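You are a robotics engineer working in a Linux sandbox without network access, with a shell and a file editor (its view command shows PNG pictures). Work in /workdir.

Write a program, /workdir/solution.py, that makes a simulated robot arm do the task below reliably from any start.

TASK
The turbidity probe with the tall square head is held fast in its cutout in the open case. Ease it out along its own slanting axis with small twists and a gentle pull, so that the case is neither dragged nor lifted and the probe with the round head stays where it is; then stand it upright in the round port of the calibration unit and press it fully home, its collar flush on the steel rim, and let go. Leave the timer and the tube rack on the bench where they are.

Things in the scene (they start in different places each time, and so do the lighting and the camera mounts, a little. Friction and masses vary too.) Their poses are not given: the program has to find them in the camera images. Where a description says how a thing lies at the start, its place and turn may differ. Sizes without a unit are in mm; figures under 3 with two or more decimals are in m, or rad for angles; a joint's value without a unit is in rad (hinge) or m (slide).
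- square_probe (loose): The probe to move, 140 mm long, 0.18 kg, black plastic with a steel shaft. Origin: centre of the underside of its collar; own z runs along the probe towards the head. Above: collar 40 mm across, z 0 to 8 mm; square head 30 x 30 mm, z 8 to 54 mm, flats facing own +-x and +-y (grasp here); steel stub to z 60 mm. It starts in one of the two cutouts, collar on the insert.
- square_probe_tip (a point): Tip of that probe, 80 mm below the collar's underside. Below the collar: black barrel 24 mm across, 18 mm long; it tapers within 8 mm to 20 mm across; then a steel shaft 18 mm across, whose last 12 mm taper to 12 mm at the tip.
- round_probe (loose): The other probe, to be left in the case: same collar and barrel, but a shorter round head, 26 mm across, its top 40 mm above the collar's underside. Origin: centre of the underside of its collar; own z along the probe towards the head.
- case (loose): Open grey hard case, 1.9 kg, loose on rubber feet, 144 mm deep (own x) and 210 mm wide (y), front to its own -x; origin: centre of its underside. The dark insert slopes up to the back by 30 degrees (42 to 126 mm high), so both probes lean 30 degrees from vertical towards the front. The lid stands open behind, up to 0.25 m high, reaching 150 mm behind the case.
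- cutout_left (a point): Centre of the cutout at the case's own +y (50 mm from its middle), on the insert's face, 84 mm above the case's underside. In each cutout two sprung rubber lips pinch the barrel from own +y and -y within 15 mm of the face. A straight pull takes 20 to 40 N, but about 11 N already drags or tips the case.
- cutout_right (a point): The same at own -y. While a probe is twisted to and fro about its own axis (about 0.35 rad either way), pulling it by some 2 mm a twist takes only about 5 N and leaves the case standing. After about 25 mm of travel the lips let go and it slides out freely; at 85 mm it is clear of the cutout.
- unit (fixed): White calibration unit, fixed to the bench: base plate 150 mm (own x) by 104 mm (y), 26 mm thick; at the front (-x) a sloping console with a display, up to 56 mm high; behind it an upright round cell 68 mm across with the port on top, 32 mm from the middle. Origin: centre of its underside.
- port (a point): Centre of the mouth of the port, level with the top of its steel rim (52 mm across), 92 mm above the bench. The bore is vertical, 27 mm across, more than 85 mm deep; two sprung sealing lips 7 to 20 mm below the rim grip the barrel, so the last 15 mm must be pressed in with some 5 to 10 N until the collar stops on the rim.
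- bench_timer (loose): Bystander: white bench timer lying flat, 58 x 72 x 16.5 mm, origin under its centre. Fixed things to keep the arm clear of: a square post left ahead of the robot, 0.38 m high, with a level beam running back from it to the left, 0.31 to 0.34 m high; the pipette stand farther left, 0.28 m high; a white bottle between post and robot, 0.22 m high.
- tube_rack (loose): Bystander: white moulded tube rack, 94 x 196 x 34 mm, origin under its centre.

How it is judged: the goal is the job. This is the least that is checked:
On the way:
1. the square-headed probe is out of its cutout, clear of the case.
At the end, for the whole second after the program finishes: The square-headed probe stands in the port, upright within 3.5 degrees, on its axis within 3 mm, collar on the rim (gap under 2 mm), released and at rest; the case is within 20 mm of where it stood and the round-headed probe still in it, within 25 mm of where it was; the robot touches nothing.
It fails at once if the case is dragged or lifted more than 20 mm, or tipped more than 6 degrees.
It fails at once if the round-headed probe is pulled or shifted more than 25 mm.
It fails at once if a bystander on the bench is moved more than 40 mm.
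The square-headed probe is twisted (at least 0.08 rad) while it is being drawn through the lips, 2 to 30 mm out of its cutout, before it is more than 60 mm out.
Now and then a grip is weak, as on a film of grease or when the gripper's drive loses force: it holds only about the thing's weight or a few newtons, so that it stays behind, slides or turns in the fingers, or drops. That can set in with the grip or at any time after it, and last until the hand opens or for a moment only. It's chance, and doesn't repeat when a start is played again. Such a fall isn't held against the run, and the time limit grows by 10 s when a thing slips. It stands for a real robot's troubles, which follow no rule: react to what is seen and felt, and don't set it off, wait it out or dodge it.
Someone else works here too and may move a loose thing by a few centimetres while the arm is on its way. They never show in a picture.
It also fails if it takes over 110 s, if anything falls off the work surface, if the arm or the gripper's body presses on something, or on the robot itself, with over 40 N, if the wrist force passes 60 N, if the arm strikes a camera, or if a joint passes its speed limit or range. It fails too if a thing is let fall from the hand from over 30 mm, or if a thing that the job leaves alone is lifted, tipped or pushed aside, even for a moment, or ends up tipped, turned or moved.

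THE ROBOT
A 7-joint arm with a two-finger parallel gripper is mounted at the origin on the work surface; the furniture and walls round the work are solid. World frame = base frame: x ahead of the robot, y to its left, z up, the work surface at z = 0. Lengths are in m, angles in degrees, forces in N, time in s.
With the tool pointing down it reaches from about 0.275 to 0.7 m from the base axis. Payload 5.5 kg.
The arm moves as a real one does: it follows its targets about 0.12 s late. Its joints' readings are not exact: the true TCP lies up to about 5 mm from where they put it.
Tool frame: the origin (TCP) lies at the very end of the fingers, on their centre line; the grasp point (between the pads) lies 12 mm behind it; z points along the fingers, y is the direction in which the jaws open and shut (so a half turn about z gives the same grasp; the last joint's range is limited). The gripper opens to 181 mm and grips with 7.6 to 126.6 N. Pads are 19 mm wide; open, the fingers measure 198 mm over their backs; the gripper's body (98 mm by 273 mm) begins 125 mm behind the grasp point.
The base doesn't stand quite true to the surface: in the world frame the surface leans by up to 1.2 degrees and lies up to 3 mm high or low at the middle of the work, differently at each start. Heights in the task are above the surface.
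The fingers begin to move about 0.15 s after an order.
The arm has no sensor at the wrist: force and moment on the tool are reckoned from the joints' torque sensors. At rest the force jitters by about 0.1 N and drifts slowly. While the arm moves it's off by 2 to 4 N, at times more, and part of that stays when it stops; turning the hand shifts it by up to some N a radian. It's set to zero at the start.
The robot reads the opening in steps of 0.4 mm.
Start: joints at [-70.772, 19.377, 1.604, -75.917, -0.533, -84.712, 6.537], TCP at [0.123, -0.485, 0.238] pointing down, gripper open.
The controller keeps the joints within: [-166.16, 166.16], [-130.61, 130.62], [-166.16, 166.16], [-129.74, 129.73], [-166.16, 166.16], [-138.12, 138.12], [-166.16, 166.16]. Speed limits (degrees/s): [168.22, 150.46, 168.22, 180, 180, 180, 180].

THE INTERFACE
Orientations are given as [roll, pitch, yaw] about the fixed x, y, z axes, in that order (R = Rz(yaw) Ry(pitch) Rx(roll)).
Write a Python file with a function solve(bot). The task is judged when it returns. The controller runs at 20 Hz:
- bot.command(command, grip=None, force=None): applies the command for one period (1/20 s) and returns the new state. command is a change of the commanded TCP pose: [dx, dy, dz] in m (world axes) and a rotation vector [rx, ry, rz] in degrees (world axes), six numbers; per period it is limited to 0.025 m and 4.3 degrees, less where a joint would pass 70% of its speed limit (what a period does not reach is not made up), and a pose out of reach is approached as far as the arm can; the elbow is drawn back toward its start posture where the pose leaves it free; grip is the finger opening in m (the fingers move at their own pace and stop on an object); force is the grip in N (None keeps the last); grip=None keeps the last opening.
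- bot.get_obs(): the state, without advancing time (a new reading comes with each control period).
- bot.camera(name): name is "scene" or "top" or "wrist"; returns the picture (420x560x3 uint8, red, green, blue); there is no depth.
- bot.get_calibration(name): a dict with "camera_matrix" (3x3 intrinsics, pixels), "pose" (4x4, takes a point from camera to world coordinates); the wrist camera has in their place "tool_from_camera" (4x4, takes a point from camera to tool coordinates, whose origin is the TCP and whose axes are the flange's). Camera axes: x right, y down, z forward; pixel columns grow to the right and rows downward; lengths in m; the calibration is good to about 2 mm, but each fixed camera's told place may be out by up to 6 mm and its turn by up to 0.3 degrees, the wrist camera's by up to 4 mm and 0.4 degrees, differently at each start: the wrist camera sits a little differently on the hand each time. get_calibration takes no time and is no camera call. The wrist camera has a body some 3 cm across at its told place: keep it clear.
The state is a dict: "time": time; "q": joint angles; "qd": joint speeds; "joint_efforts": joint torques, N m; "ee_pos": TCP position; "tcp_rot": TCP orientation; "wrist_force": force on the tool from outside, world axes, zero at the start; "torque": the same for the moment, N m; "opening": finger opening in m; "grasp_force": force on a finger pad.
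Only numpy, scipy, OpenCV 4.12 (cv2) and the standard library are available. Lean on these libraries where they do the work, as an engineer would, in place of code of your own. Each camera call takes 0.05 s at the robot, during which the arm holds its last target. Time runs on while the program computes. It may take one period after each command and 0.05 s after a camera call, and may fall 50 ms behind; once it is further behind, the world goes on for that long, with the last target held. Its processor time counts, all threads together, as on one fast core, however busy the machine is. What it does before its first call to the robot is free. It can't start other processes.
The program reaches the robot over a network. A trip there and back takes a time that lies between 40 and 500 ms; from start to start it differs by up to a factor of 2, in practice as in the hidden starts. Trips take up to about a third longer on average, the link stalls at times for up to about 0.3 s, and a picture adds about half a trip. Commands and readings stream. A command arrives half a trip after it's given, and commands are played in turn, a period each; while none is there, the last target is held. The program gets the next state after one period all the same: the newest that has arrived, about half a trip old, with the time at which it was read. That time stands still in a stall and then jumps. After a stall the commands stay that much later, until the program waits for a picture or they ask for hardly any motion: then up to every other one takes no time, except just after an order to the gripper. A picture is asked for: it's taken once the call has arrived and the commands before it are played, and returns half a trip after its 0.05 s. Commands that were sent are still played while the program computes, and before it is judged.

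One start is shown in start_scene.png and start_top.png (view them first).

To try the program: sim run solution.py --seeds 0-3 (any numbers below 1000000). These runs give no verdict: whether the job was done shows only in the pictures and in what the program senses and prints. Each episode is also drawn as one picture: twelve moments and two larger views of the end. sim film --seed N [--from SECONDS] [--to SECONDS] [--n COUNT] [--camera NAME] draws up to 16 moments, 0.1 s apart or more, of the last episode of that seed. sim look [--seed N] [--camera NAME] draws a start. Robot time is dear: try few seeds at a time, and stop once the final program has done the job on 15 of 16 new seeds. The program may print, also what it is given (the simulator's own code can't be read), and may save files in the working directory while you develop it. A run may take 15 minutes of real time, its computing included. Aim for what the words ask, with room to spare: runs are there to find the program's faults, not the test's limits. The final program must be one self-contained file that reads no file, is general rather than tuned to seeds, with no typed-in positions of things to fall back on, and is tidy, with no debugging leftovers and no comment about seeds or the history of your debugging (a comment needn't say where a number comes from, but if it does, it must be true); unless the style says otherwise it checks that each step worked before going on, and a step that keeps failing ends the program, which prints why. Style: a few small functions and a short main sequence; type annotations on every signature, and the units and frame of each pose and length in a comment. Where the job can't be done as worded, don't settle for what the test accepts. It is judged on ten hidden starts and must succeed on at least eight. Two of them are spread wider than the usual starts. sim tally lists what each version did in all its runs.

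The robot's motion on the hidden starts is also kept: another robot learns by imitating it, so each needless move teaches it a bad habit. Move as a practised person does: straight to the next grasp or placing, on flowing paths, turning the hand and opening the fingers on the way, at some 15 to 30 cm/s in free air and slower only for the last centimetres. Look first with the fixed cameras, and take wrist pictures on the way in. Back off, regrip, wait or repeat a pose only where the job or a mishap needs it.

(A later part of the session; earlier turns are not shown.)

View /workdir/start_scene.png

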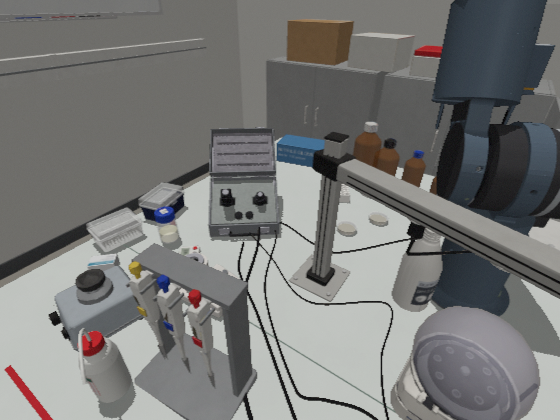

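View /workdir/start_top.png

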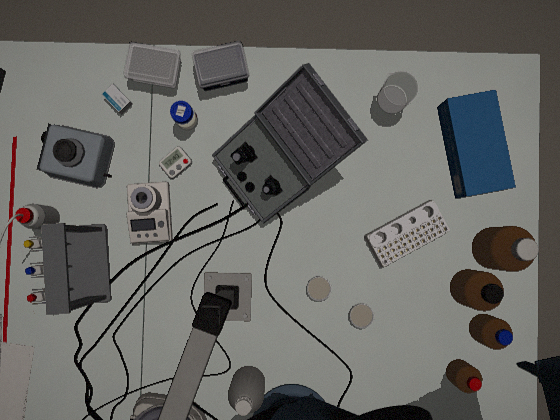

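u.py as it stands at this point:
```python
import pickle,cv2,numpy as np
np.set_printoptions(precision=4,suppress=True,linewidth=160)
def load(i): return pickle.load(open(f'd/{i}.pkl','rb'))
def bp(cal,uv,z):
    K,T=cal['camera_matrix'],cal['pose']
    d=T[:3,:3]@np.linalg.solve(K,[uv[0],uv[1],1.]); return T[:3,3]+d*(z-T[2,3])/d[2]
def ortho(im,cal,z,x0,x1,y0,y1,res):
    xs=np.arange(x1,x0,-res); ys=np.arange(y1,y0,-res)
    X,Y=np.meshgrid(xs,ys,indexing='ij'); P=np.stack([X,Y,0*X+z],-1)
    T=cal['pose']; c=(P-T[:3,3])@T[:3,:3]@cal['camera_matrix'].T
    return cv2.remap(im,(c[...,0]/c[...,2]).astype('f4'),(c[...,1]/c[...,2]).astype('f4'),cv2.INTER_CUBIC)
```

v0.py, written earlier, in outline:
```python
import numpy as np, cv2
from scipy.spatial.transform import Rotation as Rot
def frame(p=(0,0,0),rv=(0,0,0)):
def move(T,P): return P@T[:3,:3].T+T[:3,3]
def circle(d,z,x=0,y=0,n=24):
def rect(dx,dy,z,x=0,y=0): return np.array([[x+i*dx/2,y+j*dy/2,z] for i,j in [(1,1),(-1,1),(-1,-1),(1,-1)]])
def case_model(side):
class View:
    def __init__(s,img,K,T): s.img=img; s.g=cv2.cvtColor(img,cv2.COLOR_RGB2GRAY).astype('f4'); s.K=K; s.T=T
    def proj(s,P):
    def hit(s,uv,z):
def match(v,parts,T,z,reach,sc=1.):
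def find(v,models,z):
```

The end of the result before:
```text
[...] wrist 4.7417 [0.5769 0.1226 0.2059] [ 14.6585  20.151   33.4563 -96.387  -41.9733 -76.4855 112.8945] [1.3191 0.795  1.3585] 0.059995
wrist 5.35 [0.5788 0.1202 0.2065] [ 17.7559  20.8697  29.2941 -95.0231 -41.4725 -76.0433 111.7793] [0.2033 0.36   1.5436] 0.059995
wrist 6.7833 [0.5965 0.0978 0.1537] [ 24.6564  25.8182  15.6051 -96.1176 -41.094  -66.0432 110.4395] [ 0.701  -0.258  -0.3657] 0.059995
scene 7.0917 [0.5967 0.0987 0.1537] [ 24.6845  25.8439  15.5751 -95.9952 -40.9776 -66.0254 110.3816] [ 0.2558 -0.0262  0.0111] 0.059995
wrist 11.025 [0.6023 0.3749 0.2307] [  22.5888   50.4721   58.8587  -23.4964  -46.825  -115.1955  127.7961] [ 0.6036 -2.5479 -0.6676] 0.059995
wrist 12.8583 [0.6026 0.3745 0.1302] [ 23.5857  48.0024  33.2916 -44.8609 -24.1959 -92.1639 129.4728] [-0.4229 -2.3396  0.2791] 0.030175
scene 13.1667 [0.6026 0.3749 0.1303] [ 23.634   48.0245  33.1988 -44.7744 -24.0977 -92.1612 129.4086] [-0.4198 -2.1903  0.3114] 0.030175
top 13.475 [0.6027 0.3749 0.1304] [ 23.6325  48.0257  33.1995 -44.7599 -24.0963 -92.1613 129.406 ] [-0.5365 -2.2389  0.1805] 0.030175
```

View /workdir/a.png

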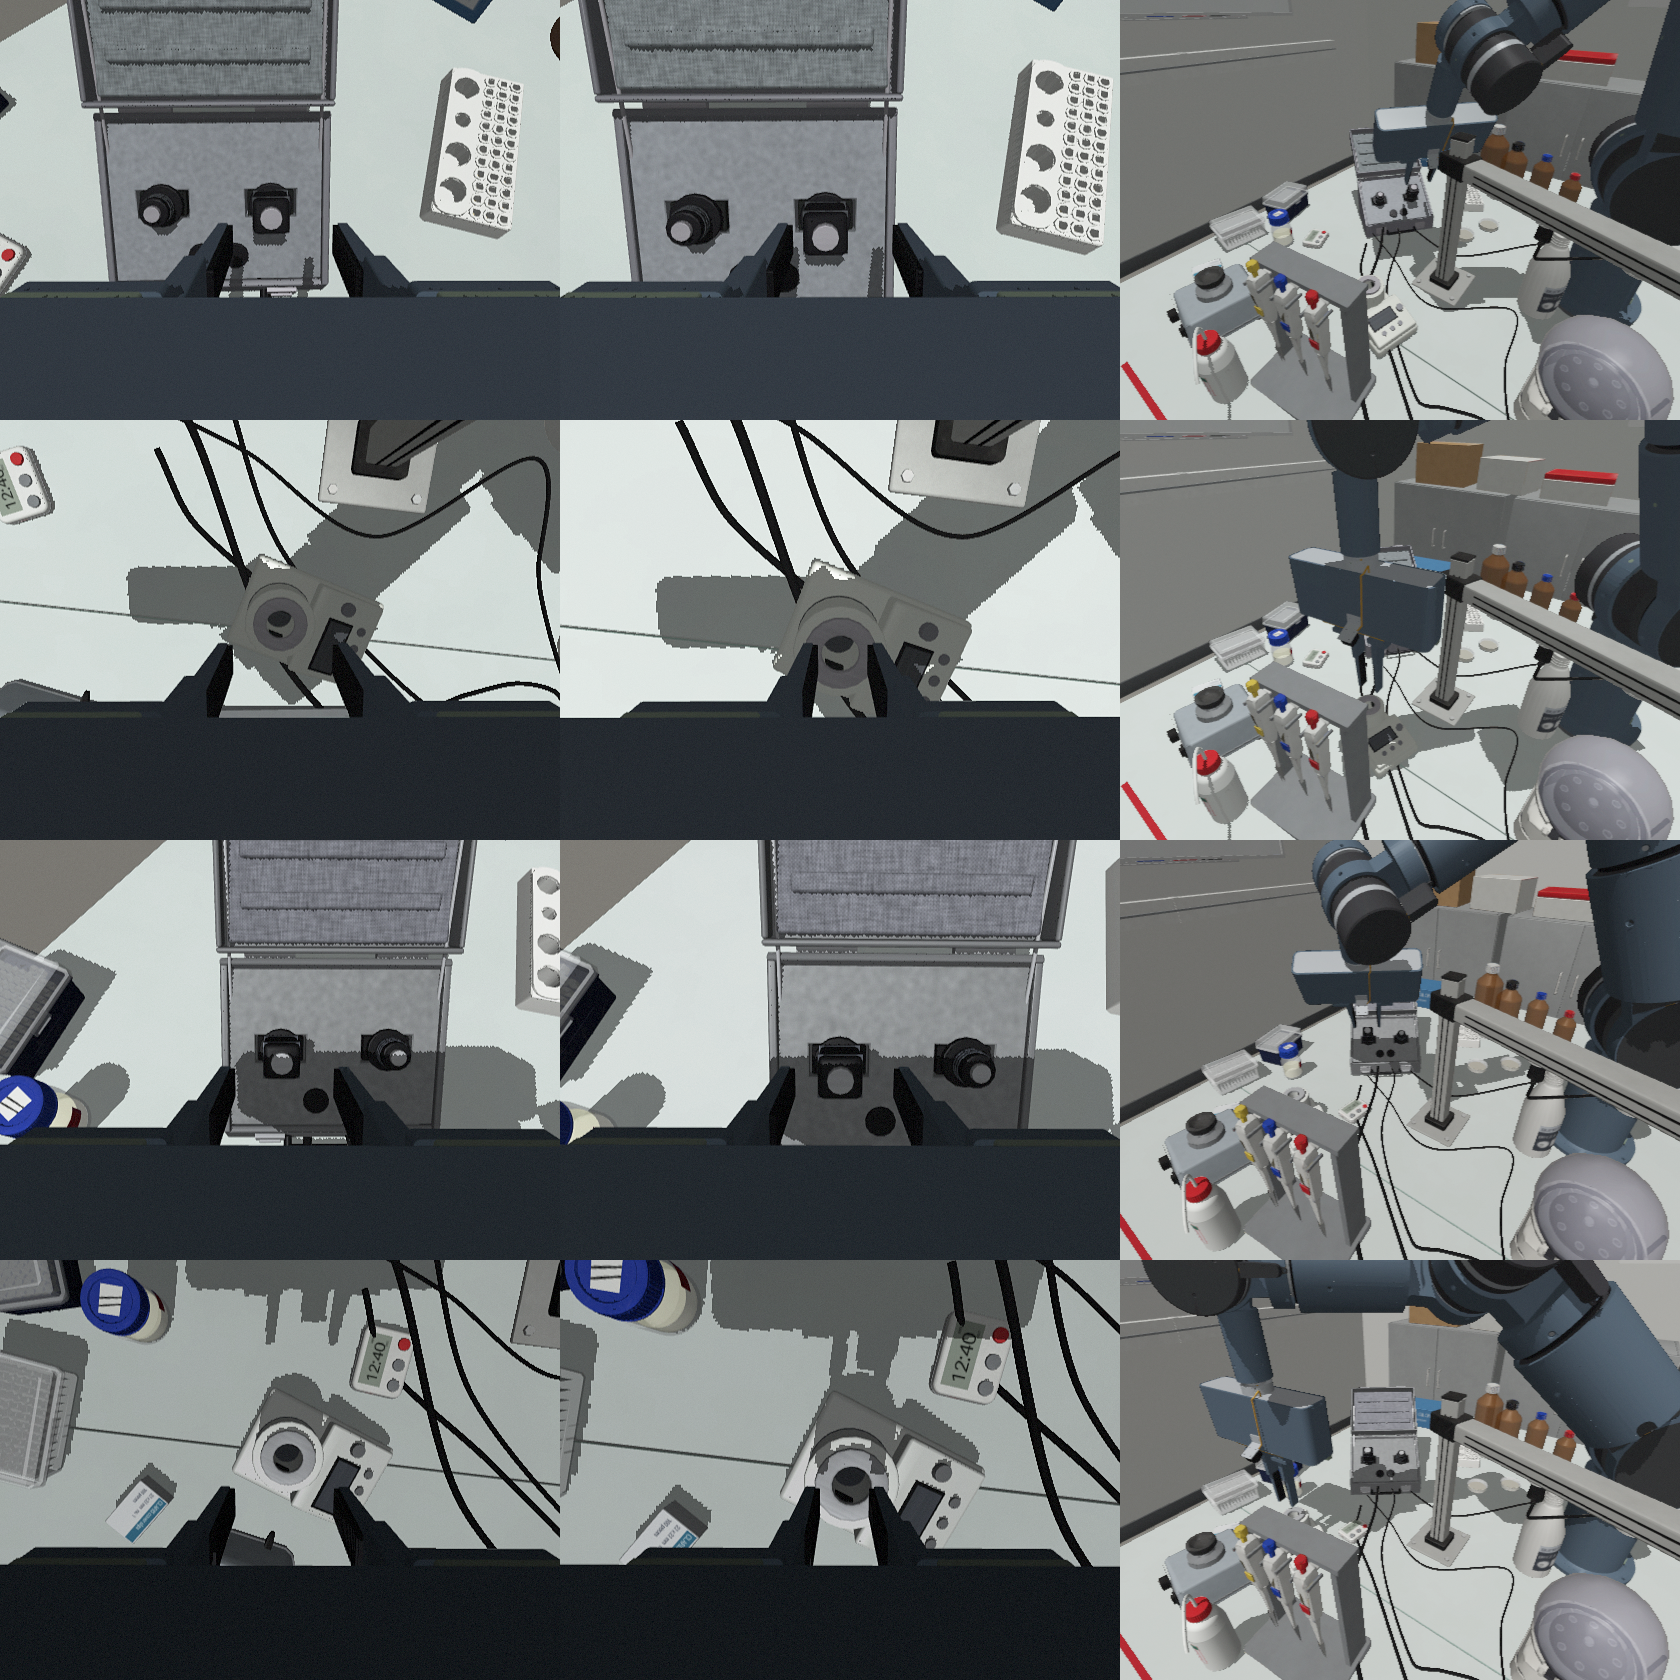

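```bash
cd /workdir; cat > kin.py <<'E'
from u import *; from v0 import *
from scipy.optimize import least_squares
def fk(q,p,all=False):
    q=np.radians(q); T=frame((0,0,p[0])); out=[]
    ax=[(0,0,1),(0,1,0),(0,0,1),(0,-1,0),(0,0,1),(0,-1,0),(0,0,1)]
    off=[(0,0,0),(p[4],0,0),(0,0,0),(p[5],0,p[1]),(p[6],0,0),(0,0,p[2]),(p[7],0,0)]
    for a,o,qq in zip(ax,off,q): T=T@frame(o,np.array(a)*qq); out.append(T[:3,3])
    T=T@frame((0,0,p[3]))
    return out if all else T
if __name__=='__main__':
    O=[o for e in (0,1) for B,o in load('e%d'%e)[3][::5]]
    r=least_squares(lambda p:np.concatenate([fk(o['q'],p)[:3,3]-o['ee_pos'] for o in O]),[.35,.4,.4,.4,0,0,0,0]); print(r.x,np.abs(r.fun).max())
    print(Rot.from_matrix(fk(O[0]['q'],r.x)[:3,:3]).as_euler('xyz',degrees=True),O[0]['tcp_rot'])
    L=load('e0')[3]
    for B,o in L[55:125:2]+L[-40::2]: print(o['time'],B[:3,3],(o['ee_pos']-B[:3,3])*1000,o['wrist_force'].round(1),o['torque'].round(2),o['q'][2:4].round(1))
E
python3 kin.py
python3 - <<'E'
from u import *
ims=[]
for e in (0,1):
    P=load('e%d'%e)[4]
    for i,(x,y) in ((3,(125 if e==0 else 240,160)),(4,(170 if e==0 else 200,160)),(6,(190,150))):
        c=cv2.resize(P[i][1][y:y+150,x:x+185],None,fx=4,fy=4,interpolation=cv2.INTER_CUBIC); ims.append((255*(c/255.)**.6).astype('u1'))
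cv2.imwrite('a.png',np.vstack([np.hstack(ims[i:i+3]) for i in (0,3)])[...,::-1])
E
```

View /workdir/a.png

View /workdir/pics/film_15_3.png

```text
[ 0.3547  0.4475  0.2801  0.5476  0.0514 -0.0063 -0.0326 -0.0482] 0.06112679842007174
[179.9965  -0.0559 104.2572] [-179.9965    0.0559  -75.7428]
3.7167 [ 0.4419 -0.0216  0.231 ] [-34.5847 -49.4834  23.1109] [-2.2 -0.3 -2.4] [ 0.61  0.69 -0.12] [  33.1 -122.8]
3.825 [ 0.4512 -0.0083  0.2251] [-30.9329 -44.2693  22.0901] [-1.1 -0.  -2. ] [ 0.61  0.66 -0.04] [  35.5 -123.9]
3.9167 [0.4592 0.0035 0.2196] [-28.8411 -41.3474  21.7086] [-0.9  0.7 -2.4] [ 0.67  0.7  -0.01] [  37.3 -124.7]
4.025 [0.4661 0.0134 0.2148] [-24.7172 -35.4402  19.7682] [-0.7  0.4 -2.4] [ 0.69  0.7  -0.  ] [  39.  -125.5]
4.1 [0.4716 0.0213 0.2108] [-23.3093 -33.4187  19.2695] [-2.1 -0.7 -0.2] [ 0.53  0.67 -0.13] [  39.9 -125.9]
4.225 [0.4756 0.0272 0.2078] [-17.3109 -24.6913  15.328 ] [-1.7 -0.6 -1.5] [ 0.62  0.73 -0.12] [  40.7 -126.3]
4.3333 [0.4781 0.0308 0.2059] [-12.6908 -17.7901  11.9459] [-2.9 -2.  -2.5] [ 0.59  0.82 -0.23] [  40.9 -126.5]
4.4167 [0.479  0.0321 0.2052] [ -8.8684 -10.7481   9.1867] [-2.4 -0.1 -1.3] [ 0.64  0.77 -0.11] [  40.8 -126.5]
4.825 [0.479  0.0321 0.2052] [-1.5971 -0.6578 -0.6753] [-2.4  1.4 -1. ] [ 0.68  0.75 -0.06] [  37.9 -126.2]
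4.925 [0.479  0.0321 0.2052] [-0.7164 -0.5914  0.3799] [-2.5  0.6 -1.5] [ 0.65  0.81 -0.09] [  37.9 -126.1]
5.0167 [0.479  0.0321 0.2052] [-0.0209  0.0031  1.0529] [-2.5  0.6 -2. ] [ 0.69  0.83 -0.08] [  37.7 -125.9]
5.4333 [0.4799 0.0312 0.203 ] [-1.3551  0.5394  1.9765] [-1.3  0.6 -2.7] [ 0.72  0.82 -0.02] [  33.6 -125.1]
5.525 [0.4825 0.029  0.1971] [-3.8847  2.7003  7.9255] [-1.1  0.5 -2.7] [ 0.71  0.82 -0.01] [  33.6 -125.1]
5.6333 [0.4862 0.026  0.1888] [-6.6763  6.0692 16.9035] [-0.7  0.9 -2.5] [0.78 0.79 0.02] [  33.3 -125. ]
5.7333 [0.4904 0.0224 0.1793] [-9.4379  6.9345 24.5269] [-0.7 -0.3 -0.7] [ 0.58  0.75 -0.03] [  31.9 -125. ]
5.8333 [0.4947 0.0189 0.1697] [-8.218   9.7546 28.7708] [ 0.1 -0.5 -1.2] [ 0.62  0.7  -0.01] [  30.1 -125. ]
5.925 [0.4983 0.0158 0.1614] [-8.1766 10.9275 29.0531] [-1.7  0.5 -2.8] [ 0.74  0.83 -0.05] [  28.6 -125.3]
6.0333 [0.5009 0.0136 0.1555] [-7.6713  8.9081 23.4747] [-1.7  1.2 -2.5] [ 0.71  0.84 -0.02] [  26.7 -126. ]
6.1333 [0.5019 0.0128 0.1533] [-4.8089  5.9888 16.2351] [-1.5  1.3 -2.2] [0.72 0.8  0.  ] [  24.7 -126.4]
6.2333 [0.5019 0.0128 0.1533] [-1.7305  2.6878  8.0104] [-1.4 -0.5 -0.6] [ 0.56  0.71 -0.07] [  22.9 -126.6]
6.3417 [0.5019 0.0128 0.1533] [-0.2586  0.2619  1.9104] [-0.1 -0.5 -2. ] [ 0.63  0.73 -0.01] [  21.2 -126.7]
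6.4333 [0.5019 0.0128 0.1533] [-0.5149 -0.6413 -0.1422] [-0.6 -0.4 -1.2] [ 0.59  0.72 -0.04] [  20.1 -126.7]
7.1 [0.5009 0.0136 0.1555] [ 0.7341 -1.461  -1.8691] [-1.9 -0.3 -0.6] [ 0.59  0.74 -0.11] [  17.  -126.1]
7.2083 [0.4983 0.0158 0.1614] [ 3.4857 -3.5289 -7.6512] [-1.7 -0.2 -0.8] [ 0.59  0.75 -0.08] [  17. -126.]
7.3 [0.4947 0.0189 0.1697] [  7.9395  -5.4492 -15.1751] [-2.4 -0.7 -1.7] [ 0.61  0.82 -0.15] [  16.9 -125.9]
7.4083 [0.4904 0.0224 0.1793] [ 11.5609  -7.324  -22.7845] [-1.5 -0.2 -2.5] [ 0.66  0.77 -0.07] [  16.1 -125.5]
7.5 [0.4862 0.026  0.1888] [ 12.0866 -10.3932 -28.8831] [-1.9 -1.5 -3. ] [ 0.64  0.89 -0.15] [  15.4 -124.9]
7.6 [0.4825 0.029  0.1971] [ 13.5274 -11.1588 -31.5146] [-0.2 -1.6 -2.7] [ 0.62  0.76 -0.06] [  15.  -124.4]
7.7083 [0.4799 0.0312 0.203 ] [ 11.9333 -10.2304 -27.9226] [-0.5 -0.2 -2.1] [ 0.65  0.76 -0.03] [  14.6 -123.5]
7.8083 [0.479  0.0321 0.2052] [  9.4017  -7.3023 -19.2998] [-0.7 -0.6 -2.9] [ 0.71  0.8  -0.04] [  14.  -122.5]
7.9083 [0.4786 0.0335 0.2061] [  6.1607  -5.2792 -10.5993] [-0.8 -1.2 -2.5] [ 0.66  0.8  -0.08] [  13.5 -121.6]
8.0083 [0.4775 0.0378 0.2085] [ 4.2926 -6.8149 -6.2312] [-1.3 -0.  -1.9] [ 0.67  0.81 -0.05] [  13.  -120.8]
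8.1083 [0.4757 0.0447 0.2123] [  4.3484 -12.2807  -6.6577] [-1.4 -0.8 -1.7] [ 0.62  0.78 -0.1 ] [  12.3 -120.3]
8.2 [0.4733 0.0538 0.2172] [  5.5909 -21.1487  -9.786 ] [-1.4 -1.8 -3.3] [ 0.64  0.85 -0.14] [  11.6 -119.9]
8.3083 [0.4704 0.0651 0.2227] [  7.2837 -29.7244 -12.5471] [-1.  -2.  -2.3] [ 0.58  0.78 -0.13] [  11. -119.]
10.1583 [0.3979 0.346  0.2314] [  5.5479 -30.3778  11.8055] [ 0.4 -1.7 -0.5] [0.03 0.04 0.04] [ 11.9 -75.3]
10.2583 [0.3971 0.3489 0.2302] [  4.1429 -21.7628   9.1175] [-0.2 -2.9 -2.4] [ 0.02  0.04 -0.  ] [ 11.6 -74.8]
10.3583 [0.397  0.3493 0.23  ] [  2.4147 -13.2139   5.6447] [-0.8 -2.  -2.4] [ 0.03  0.06 -0.03] [ 11.4 -74.5]
10.4583 [0.397  0.3493 0.23  ] [ 0.9431 -6.5345  2.8345] [-2.6 -0.7 -1.9] [ 0.07  0.16 -0.11] [ 11.1 -74.3]
10.5583 [0.397  0.3493 0.23  ] [ 0.0777 -2.4134  1.134 ] [-1.  -0.1 -1.9] [ 0.09  0.07 -0.05] [ 10.9 -74.1]
11.0083 [0.397  0.3493 0.2293] [ 0.0713 -0.5172  1.2904] [-0.4 -0.7 -1.9] [ 0.05  0.01 -0.02] [  9.8 -73.8]
11.0833 [0.397  0.3493 0.2239] [ 0.0164 -0.4554  6.5498] [-0.4 -0.7 -1.9] [ 0.05  0.03 -0.02] [  9.8 -73.8]
11.1833 [0.397  0.3493 0.2144] [ 0.0543 -0.3088 16.0828] [-0.3 -1.  -1.7] [-0.01  0.   -0.01] [  9.8 -73.8]
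11.2917 [0.397  0.3493 0.2018] [ 1.062   1.1677 28.2433] [-1.3 -1.  -2.7] [ 0.05  0.08 -0.04] [  9.7 -73.8]
11.4083 [0.397  0.3493 0.1875] [ 3.3232  3.2331 39.6271] [-0.6 -0.5 -0.6] [ 0.07  0.02 -0.05] [  9.3 -74.1]
11.5083 [0.397  0.3493 0.1725] [ 2.249   2.1059 44.3546] [-0.5 -0.7 -1.9] [ 0.05  0.03 -0.02] [  8.9 -75.4]
11.6083 [0.397  0.3493 0.1582] [ 1.1497  0.886  45.2551] [-0.5 -0.4 -1.7] [ 0.06  0.04 -0.03] [  8.3 -77.1]
11.7 [0.397  0.3493 0.1456] [ 1.145   0.8755 44.8801] [-1.2 -1.4 -2.2] [ 0.02  0.07 -0.05] [  7.8 -78.6]
11.8167 [0.397  0.3493 0.1361] [ 1.0438  0.7824 37.2165] [-0.8 -1.4 -2.2] [ 0.01  0.04 -0.02] [  7.2 -80.5]
11.9 [0.397  0.3493 0.1307] [ 0.9092  0.6249 30.5829] [ 0.5 -0.3 -2.9] [ 0.11 -0.03  0.02] [  6.8 -81.8]
12.0083 [0.397  0.3493 0.13  ] [ 0.716   0.3782 17.4478] [-0.5 -0.4 -2.3] [ 0.06  0.03 -0.02] [  6.3 -83.1]
12.1083 [0.397  0.3493 0.13  ] [ 0.3153 -0.001   7.5083] [ 0.6 -0.9 -2.6] [ 0.04 -0.05  0.04] [  6.  -84.1]
12.2083 [0.397  0.3493 0.13  ] [-0.105  -0.4245  1.7705] [-0.2 -0.6 -2.6] [ 0.05 -0.   -0.01] [  5.7 -84.6]
12.3083 [0.397  0.3493 0.13  ] [ 0.0424 -0.2725  0.5505] [ 0.4 -1.  -2.1] [ 0.03 -0.04  0.02] [  5.5 -84.7]
12.4 [0.397  0.3493 0.13  ] [ 0.0613 -0.2541  0.6266] [ 0.2 -1.2 -1.6] [ 0.02 -0.01  0.02] [  5.3 -84.7]
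```

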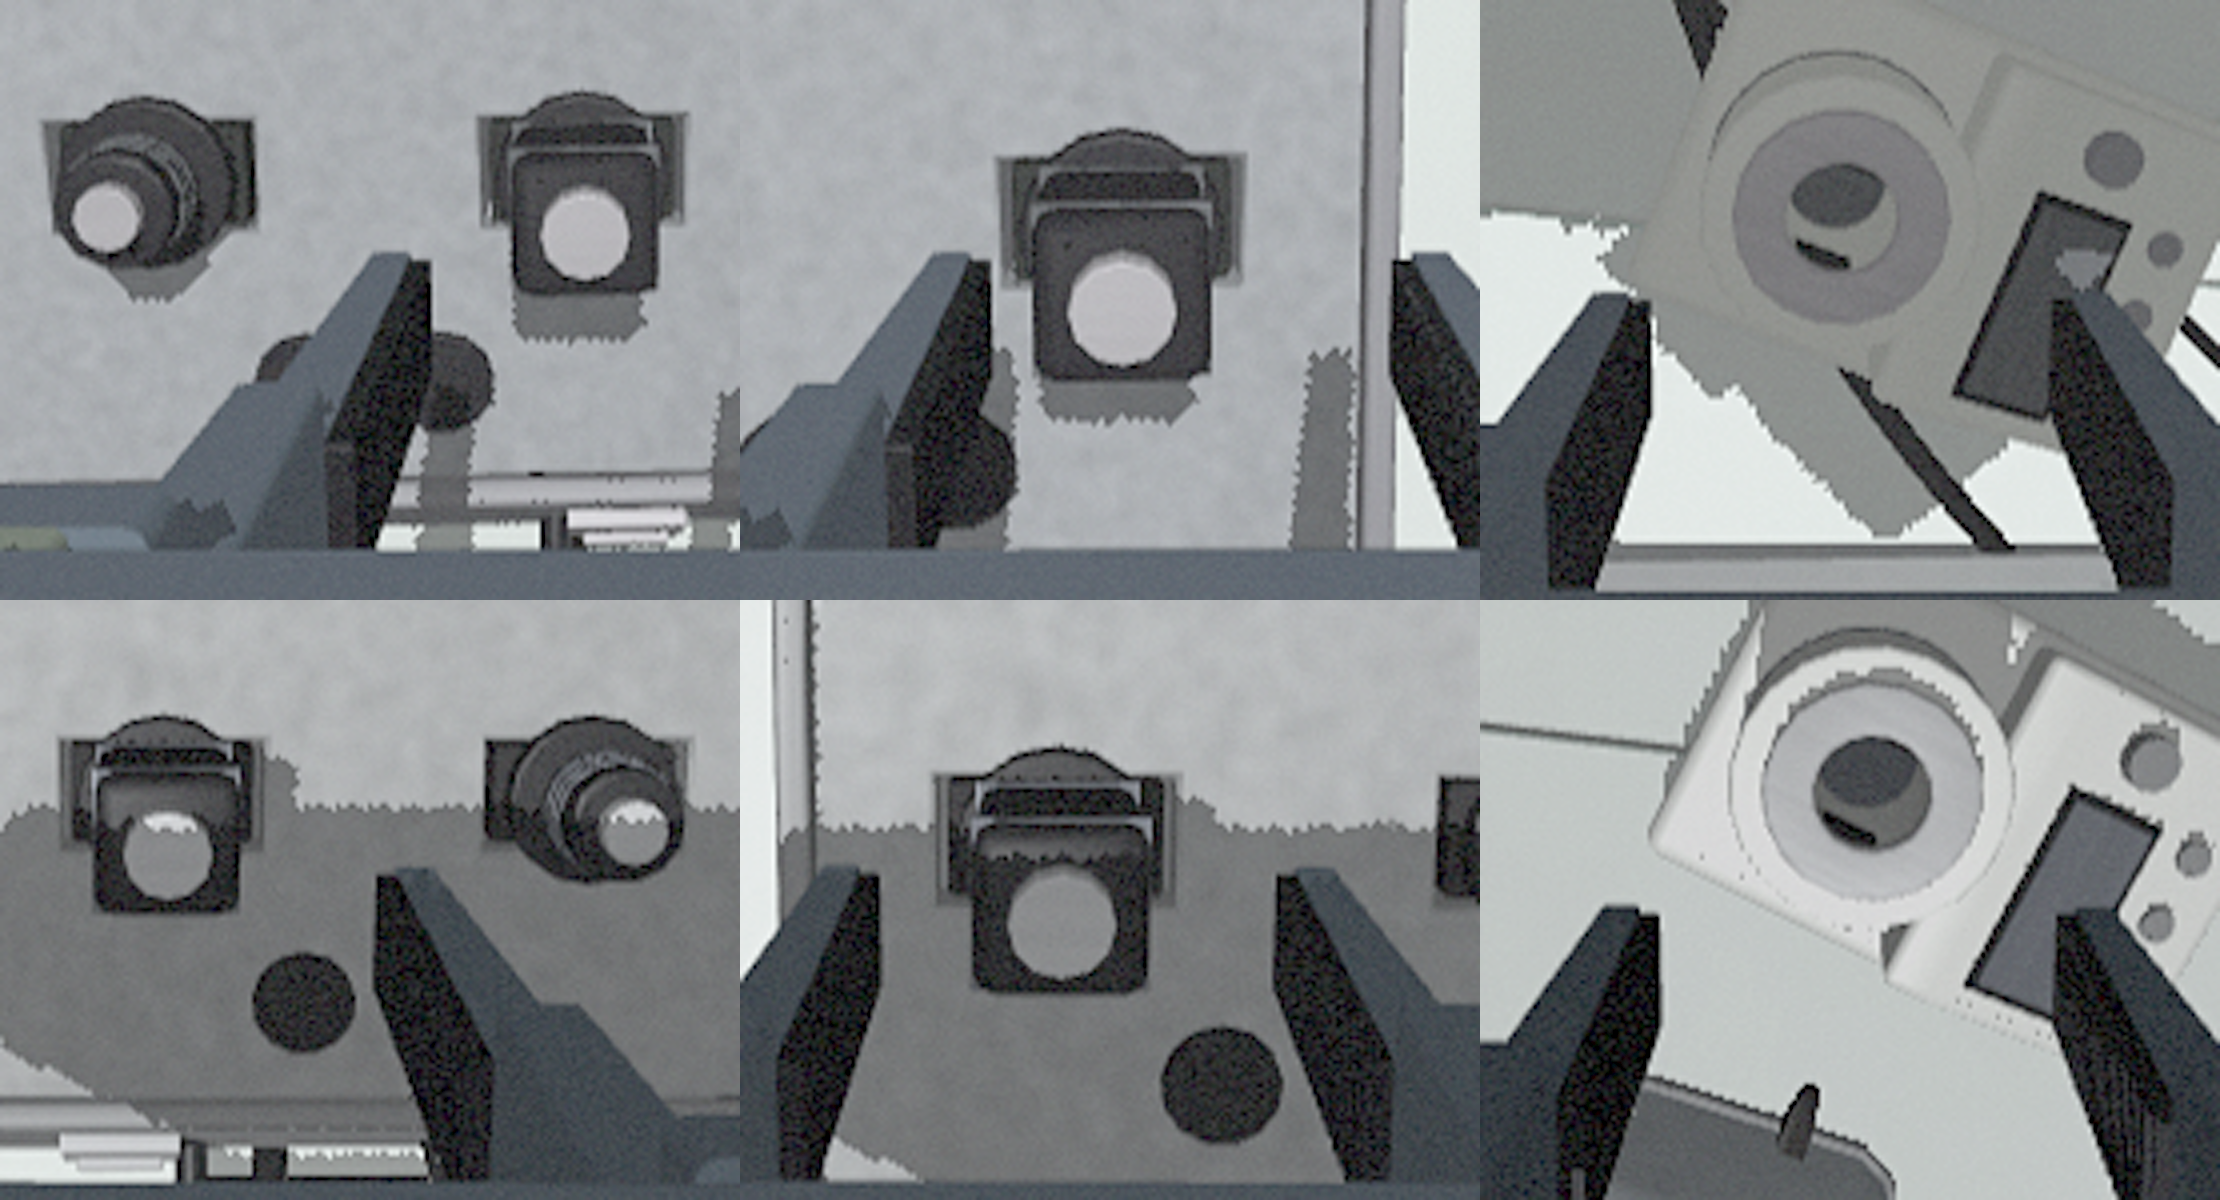

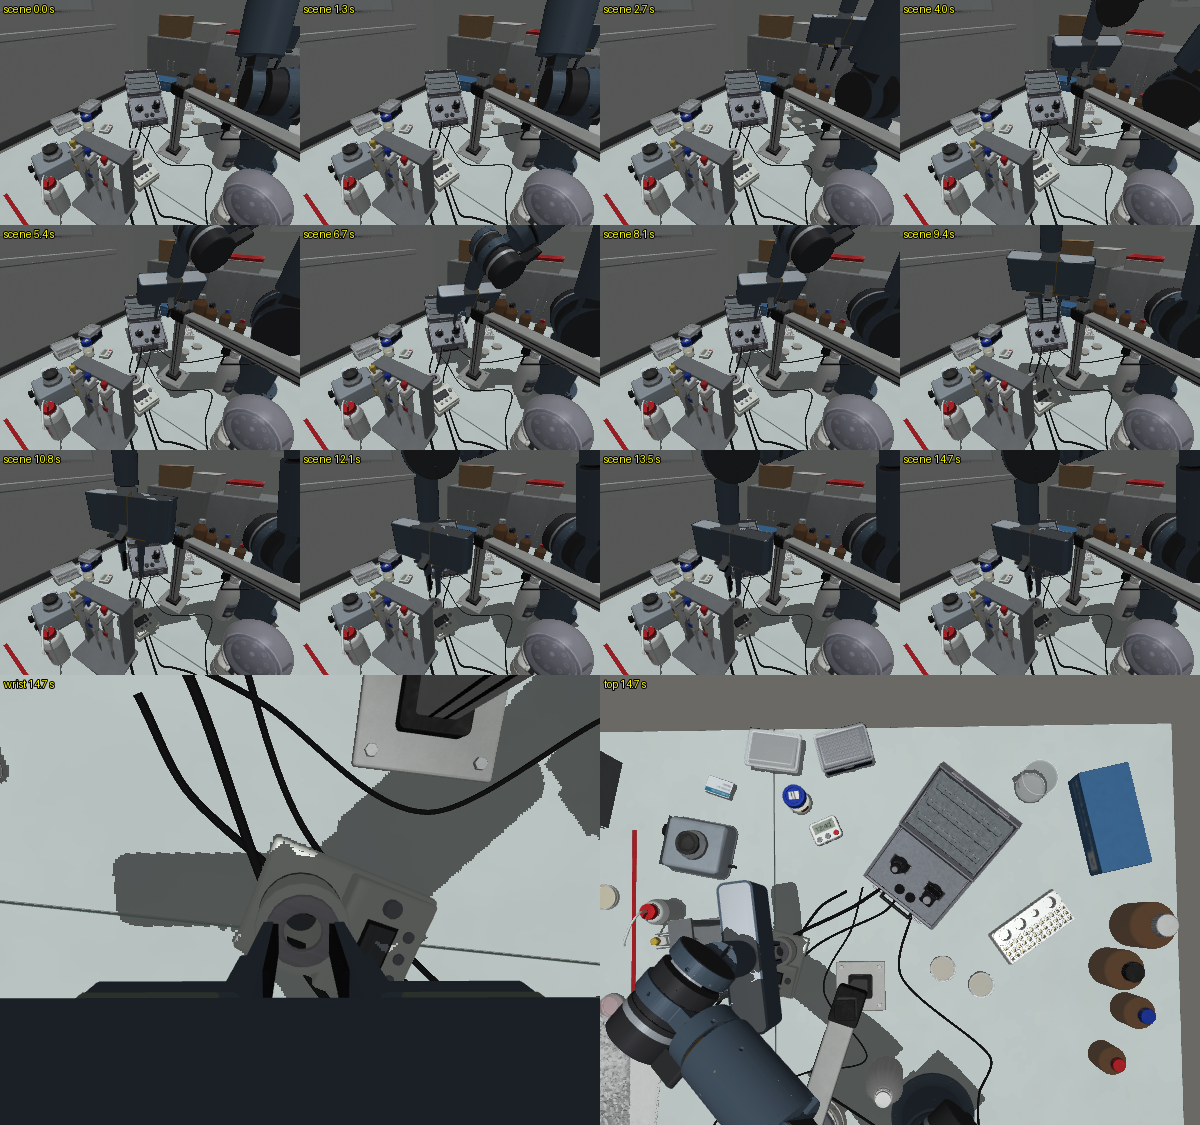

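```bash
cd /workdir; cat > kin.py <<'E'
from u import *; from v0 import *
from scipy.optimize import least_squares
AX=[(0,0,1),(0,1,0),(0,0,1),(0,-1,0),(0,0,1),(0,-1,0),(0,0,1)]
def fk(q,p,ax=AX,all=False):
    q=np.radians(q); T=frame(); out=[]; p=p.reshape(-1,3)
    for a,o,qq in zip(ax,p,q): T=T@frame(o,np.array(a)*qq); out.append(T[:3,3])
    T=T@frame(p[7])
    return out if all else T
if __name__=='__main__':
    import itertools
    O=[o for e in (0,1) for B,o in load('e%d'%e)[3][::9]]
    for s in itertools.product((1,-1),repeat=7):
        ax=np.array(AX)*np.array(s)[:,None]
        for f in (0,np.pi):
            e=max(Rot.from_matrix((fk(o['q'],np.zeros(24),ax)@frame(rv=(0,0,f)))[:3,:3].T@Rot.from_euler('xyz',o['tcp_rot'],degrees=True).as_matrix()).magnitude() for o in O[::6])
            if e<.05:
                p0=np.array([0,0,.35,0,0,0,0,0,0,0,0,.4,0,0,0,0,0,.4,0,0,0,0,0,.4])
                r=least_squares(lambda p:np.concatenate([fk(o['q'],p,ax)[:3,3]-o['ee_pos'] for o in O]+[1e-3*(p-p0)]),p0); print(s,f,e,r.x.reshape(-1,3),np.abs(r.fun).max())
E
python3 kin.py
python3 - <<'E'
from u import *
ims=[]
for i in range(12):
    w=load(i)['wrist']; c=np.hstack([w[205:315,85:165],w[205:315,405:485]])
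    ims.append((255*(cv2.resize(c,None,fx=3,fy=3,interpolation=cv2.INTER_CUBIC)/255.)**.6).astype('u1'))
cv2.imwrite('a.png',np.vstack([np.hstack(ims[i:i+4]) for i in (0,4,8)])[...,::-1])
E
```

View /workdir/a.png

```text
(1, 1, 1, 1, 1, 1, 1) 3.141592653589793 7.264950923753732e-16 [[ 0.      0.      0.3358]
 [ 0.      0.0499 -0.0142]
 [-0.      0.0499  0.0154]
 [ 0.     -0.0445  0.4154]
 [-0.     -0.0445 -0.0236]
 [ 0.     -0.0319  0.3764]
 [-0.     -0.0319  0.028 ]
 [-0.     -0.      0.428 ]] 4.989996319369891e-05
```

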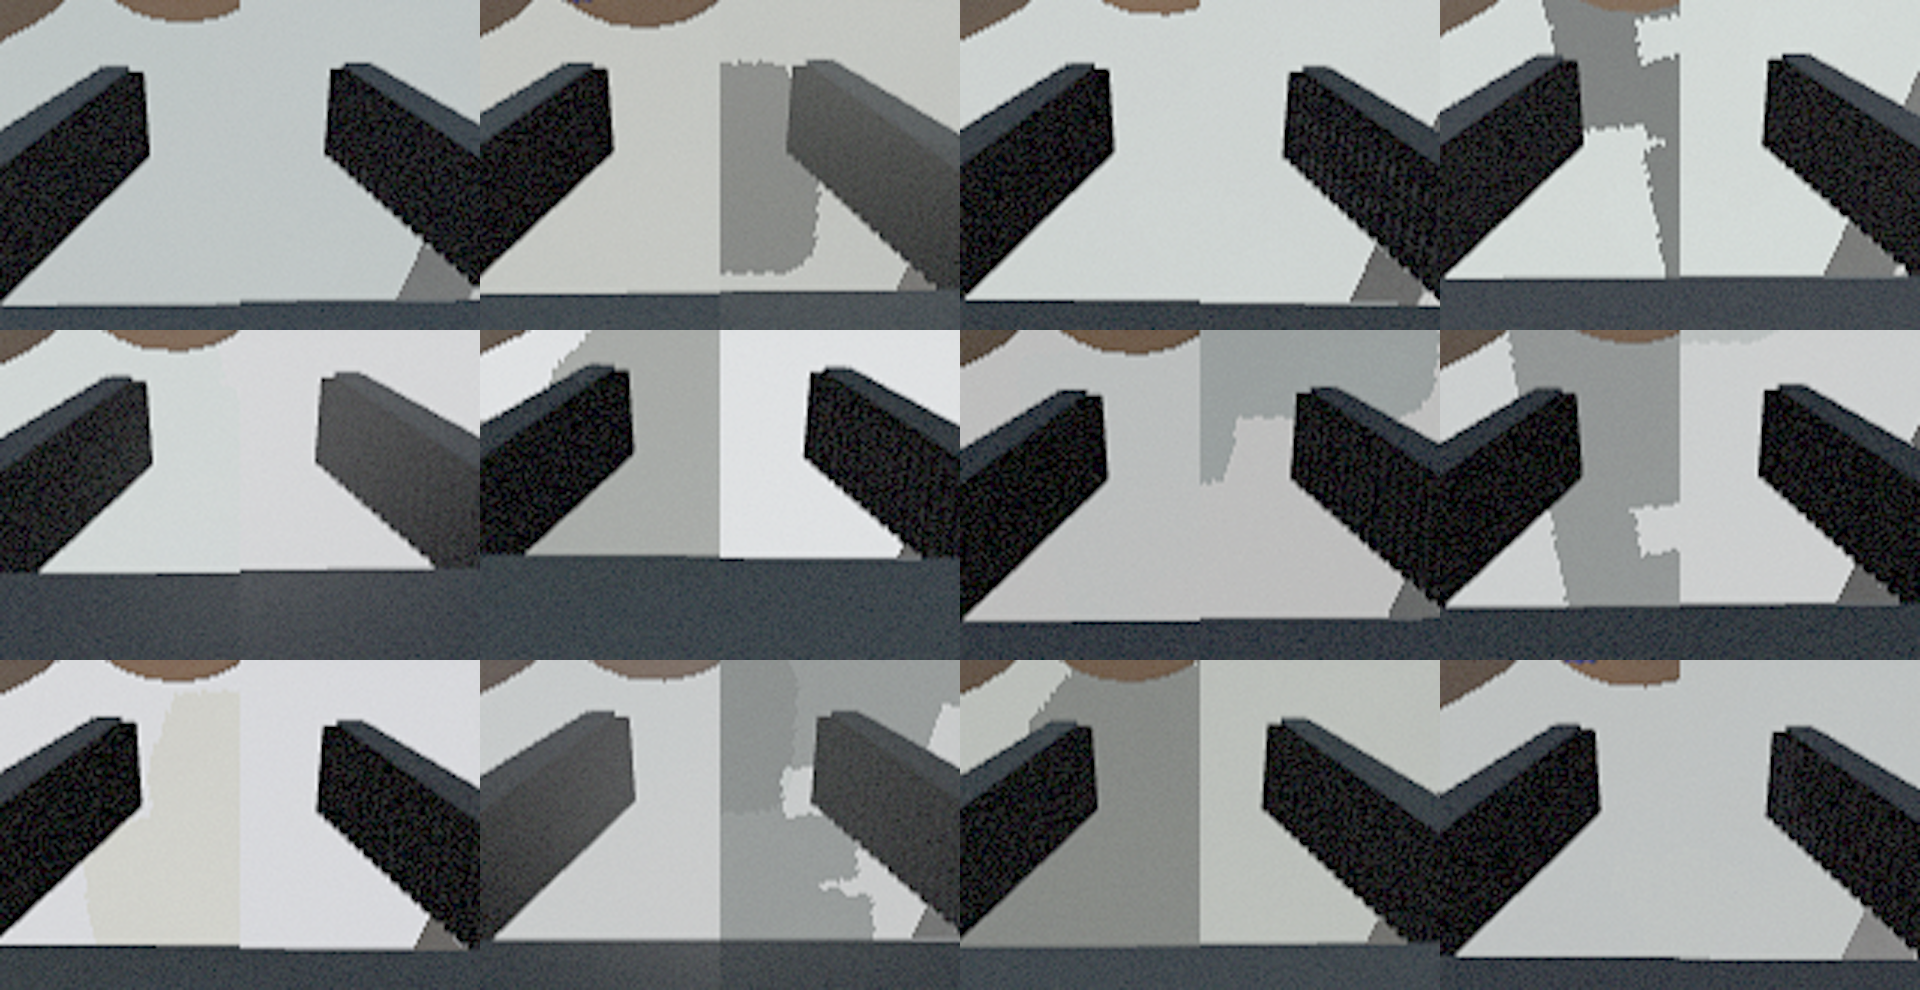

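```bash
cd /workdir; cat > ik.py <<'E'
from kin import *
P=np.array([[0,0,.3216],[0,.0998,0],[0,0,0],[0,-.089,.4308],[0,0,0],[0,-.0638,.3528],[0,0,0],[0,0,.456]]).ravel()
def FK(q): return fk(q,P)@frame(rv=(0,0,np.pi))
def IK(T,q0,q3=None):
    def f(q):
        A=FK(q); return np.r_[A[:3,3]-T[:3,3],.3*Rot.from_matrix(A[:3,:3]@T[:3,:3].T).as_rotvec(),1e-4*(q[2]-q3)]
    r=least_squares(f,q0); return r.x,np.abs(r.fun[:6]).max()
F=frame(rv=(np.pi,0,0))
if __name__=='__main__':
  for x in (.53,.56,.59):
    for y in (0.0,.1):
      for yaw in (-20,-30,-45,-60):
        out=[]
        for s in (1,-1):
          for q3 in (0,30):
            pr=frame((x,y,0),(0,0,np.radians(yaw)))@INSERT@frame((0,.05*s,0))
            out.append(min(IK(pr@frame((0,0,h))@F,[16,5,17,-120,-42,-48,102],q3)[0][3] for h in (.016,.06,.11)))
        print(x,y,yaw,np.round(out))
E
python3 ik.py
cat > v1.py <<'E'
from v0 import *
from scipy.ndimage import map_coordinates
from scipy.optimize import least_squares
def seg(a,b,n,out):
    p=np.linspace(a,b,n); return np.stack([p,p+1e-3*np.array(out,float)])
def arc(d,z,a0=0,a1=360,x=0,y=0,n=32):
    a=np.radians(np.linspace(a0,a1,n,endpoint=a1-a0<360)); u=np.c_[np.cos(a),np.sin(a),0*a]
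    return np.stack([[x,y,z]+u*d/2,[x,y,z]+u*(d/2+1e-3)])
def edges(img,px,reach,sign):
    n=px[1]-px[0]; n/=np.linalg.norm(n,axis=1,keepdims=True)
    s=np.arange(-reach-1,reach+1.01,.25); q=px[0][:,None]+s[:,None]*n[:,None]
    pr=cv2.remap(img,q.astype('f4'),None,cv2.INTER_LINEAR)
    g=(pr[:,8:]-pr[:,:-8])*sign
    i=g.argmax(1); w=np.clip(g-.7*g.max(1,keepdims=True),0,None)*(np.abs(np.arange(g.shape[1])-i[:,None])<6)+1e-9
    off=(w*s[4:-4]).sum(1)/w.sum(1)
    return px[0]+off[:,None]*n,n,g.max(1)
E
python3 - <<'E'
from u import *; from v1 import *
data=[]
def model(g,op):
    w,zt,dy=g[:3]; h=op/2+dy
    E=[]
    for s in (1,-1):
        E+=[seg((w-.003,s*h,zt),(-w+.003,s*h,zt),8,(0,-s,0)),seg((-w,s*h,zt-.003),(-w,s*h,zt-.03),8,(-1,0,0)),seg((g[3],s*(h+.0035),zt),(g[3],s*(h+.006),zt),3,(1,0,0))]
    E+=[seg((g[4],-.03,-.137),(g[4],.03,-.137),12,(0,0,1))]
    return np.concatenate(E,1)
g=np.array([.0085,0,0,.0095,.032])
Vs=[]
for i in range(12):
    D=load(i); c=D['wrist_cal']; Vs.append(View(D['wrist'],c['camera_matrix'],c['tool_from_camera']))
T0=Vs[0].T.copy(); X=np.zeros((12,6)); op=.1807
def pj(i,x,M): Vs[i].T=frame(x[:3])@T0@frame(rv=x[3:]); return Vs[i].proj(M)
for reach in (12,6,3,2):
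    ob=[edges(Vs[i].g,pj(i,X[i],model(g,op)),reach,1) for i in range(12)]
    def f(p):
        g=p[:5]; X=p[5:].reshape(12,6); M=model(g,op)[0]
        return np.concatenate([((pj(i,X[i],M)-ob[i][0])*ob[i][1]).sum(1) for i in range(12)]+[(X/np.r_[[.002]*3,[.003]*3]).ravel()*.3,[g[2]*3000]])
    r=least_squares(f,np.r_[g,X.ravel()],loss='soft_l1',f_scale=.3,x_scale=1e-3); g=r.x[:5]; X=r.x[5:].reshape(12,6)
    print(g*1000,np.median(np.abs(r.fun)))
print(np.c_[X[:,:3]*1000,np.degrees(X[:,3:])]); print(r.fun[:600].reshape(12,50).mean(0).round(2), r.fun[:600].reshape(12,50).std(0).round(2))
E
```

```text
0.53 0.0 -20 [-130. -138. -139. -146.]
0.53 0.0 -30 [-124. -132. -136. -144.]
0.53 0.0 -45 [-113. -121. -129. -137.]
0.53 0.0 -60 [-101. -109. -119. -127.]
0.53 0.1 -20 [-122. -130. -135. -142.]
0.53 0.1 -30 [-115. -123. -130. -138.]
0.53 0.1 -45 [-103. -111. -121. -129.]
0.53 0.1 -60 [ -90.  -99. -109. -117.]
0.56 0.0 -20 [-126. -133. -134. -142.]
0.56 0.0 -30 [-119. -127. -132. -139.]
0.56 0.0 -45 [-108. -117. -125. -132.]
0.56 0.0 -60 [ -95. -104. -114. -122.]
0.56 0.1 -20 [-118. -126. -131. -138.]
0.56 0.1 -30 [-111. -119. -126. -134.]
0.56 0.1 -45 [ -98. -107. -117. -125.]
0.56 0.1 -60 [ -84.  -94. -105. -113.]
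0.59 0.0 -20 [-121. -129. -130. -137.]
0.59 0.0 -30 [-114. -123. -127. -135.]
0.59 0.0 -45 [-103. -112. -120. -128.]
0.59 0.0 -60 [ -90.  -99. -109. -118.]
0.59 0.1 -20 [-113. -122. -126. -134.]
0.59 0.1 -30 [-106. -114. -122. -129.]
0.59 0.1 -45 [ -93. -102. -112. -120.]
0.59 0.1 -60 [ -78.  -88. -100. -109.]
[ 8.2512 -1.5229  0.0302 10.6776 33.3855] 0.26700774257050164
[ 8.3769 -1.3757  0.0312 10.6262 33.6934] 0.16276509833817393
[ 8.4273 -1.0259 -0.0027 10.4469 33.9845] 0.16502209282904462
[ 8.4522 -0.8937 -0.0062 10.3791 33.9799] 0.15107975903564436
[[ 2.2017 -0.4503  0.4418  0.2503 -0.4842  0.2614]
 [ 0.3036  1.4143 -0.562   0.588  -0.1789  0.1032]
 [ 4.5904  3.297  -0.637  -0.2123 -1.3279 -0.0277]
 [ 1.0567  5.9559  1.5841 -0.0242 -1.6128  0.3153]
 [ 4.4931 -4.4702 -1.9204 -1.0801  0.4357  0.0855]
 [12.196   5.5664  2.9763 -3.5143 -1.7957  0.0734]
 [ 0.0275 -3.5061  2.2393  0.3496  0.0331  0.0821]
 [ 5.5664  0.4677  2.0302 -1.0193 -0.392   0.213 ]
 [ 1.2613  2.8785  0.3616  0.1858 -0.8779 -0.1582]
 [-1.14   -0.4726  0.0625  0.4354 -0.7501  0.0285]
 [ 3.4024  1.2671 -2.2536 -0.0829 -0.1364  0.1488]
 [ 2.1494  5.2886 -2.3326  0.457  -1.9048  0.1349]]
[ 0.02 -0.01  0.    0.02  0.01  0.01  0.02 -0.03 -0.03 -0.01 -0.03  0.02  0.09  0.14  0.13  0.29  0.13  0.08  0.08 -0.06 -0.06 -0.06 -0.    0.01  0.    0.06
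  0.06  0.12  0.06  0.04  0.03 -0.11 -0.06 -0.07 -0.13  0.04 -0.06 -0.08 -0.17 -0.32  0.23 -0.07 -0.26  0.35  0.18  0.58 -0.42  0.27  0.15 -0.67] [0.07 0.08 0.07 0.05 0.07 0.07 0.06 0.07 0.22 0.13 0.13 0.19 0.34 0.47 0.55 0.62 0.37 0.39 0.39 0.08 0.08 0.07 0.05 0.08 0.07 0.09 0.14 0.23 0.15 0.15 0.14
 0.3  0.47 0.61 0.65 0.34 0.36 0.32 1.5  0.76 1.05 1.27 1.11 1.49 0.9  1.02 0.83 0.79 0.98 1.14]
```

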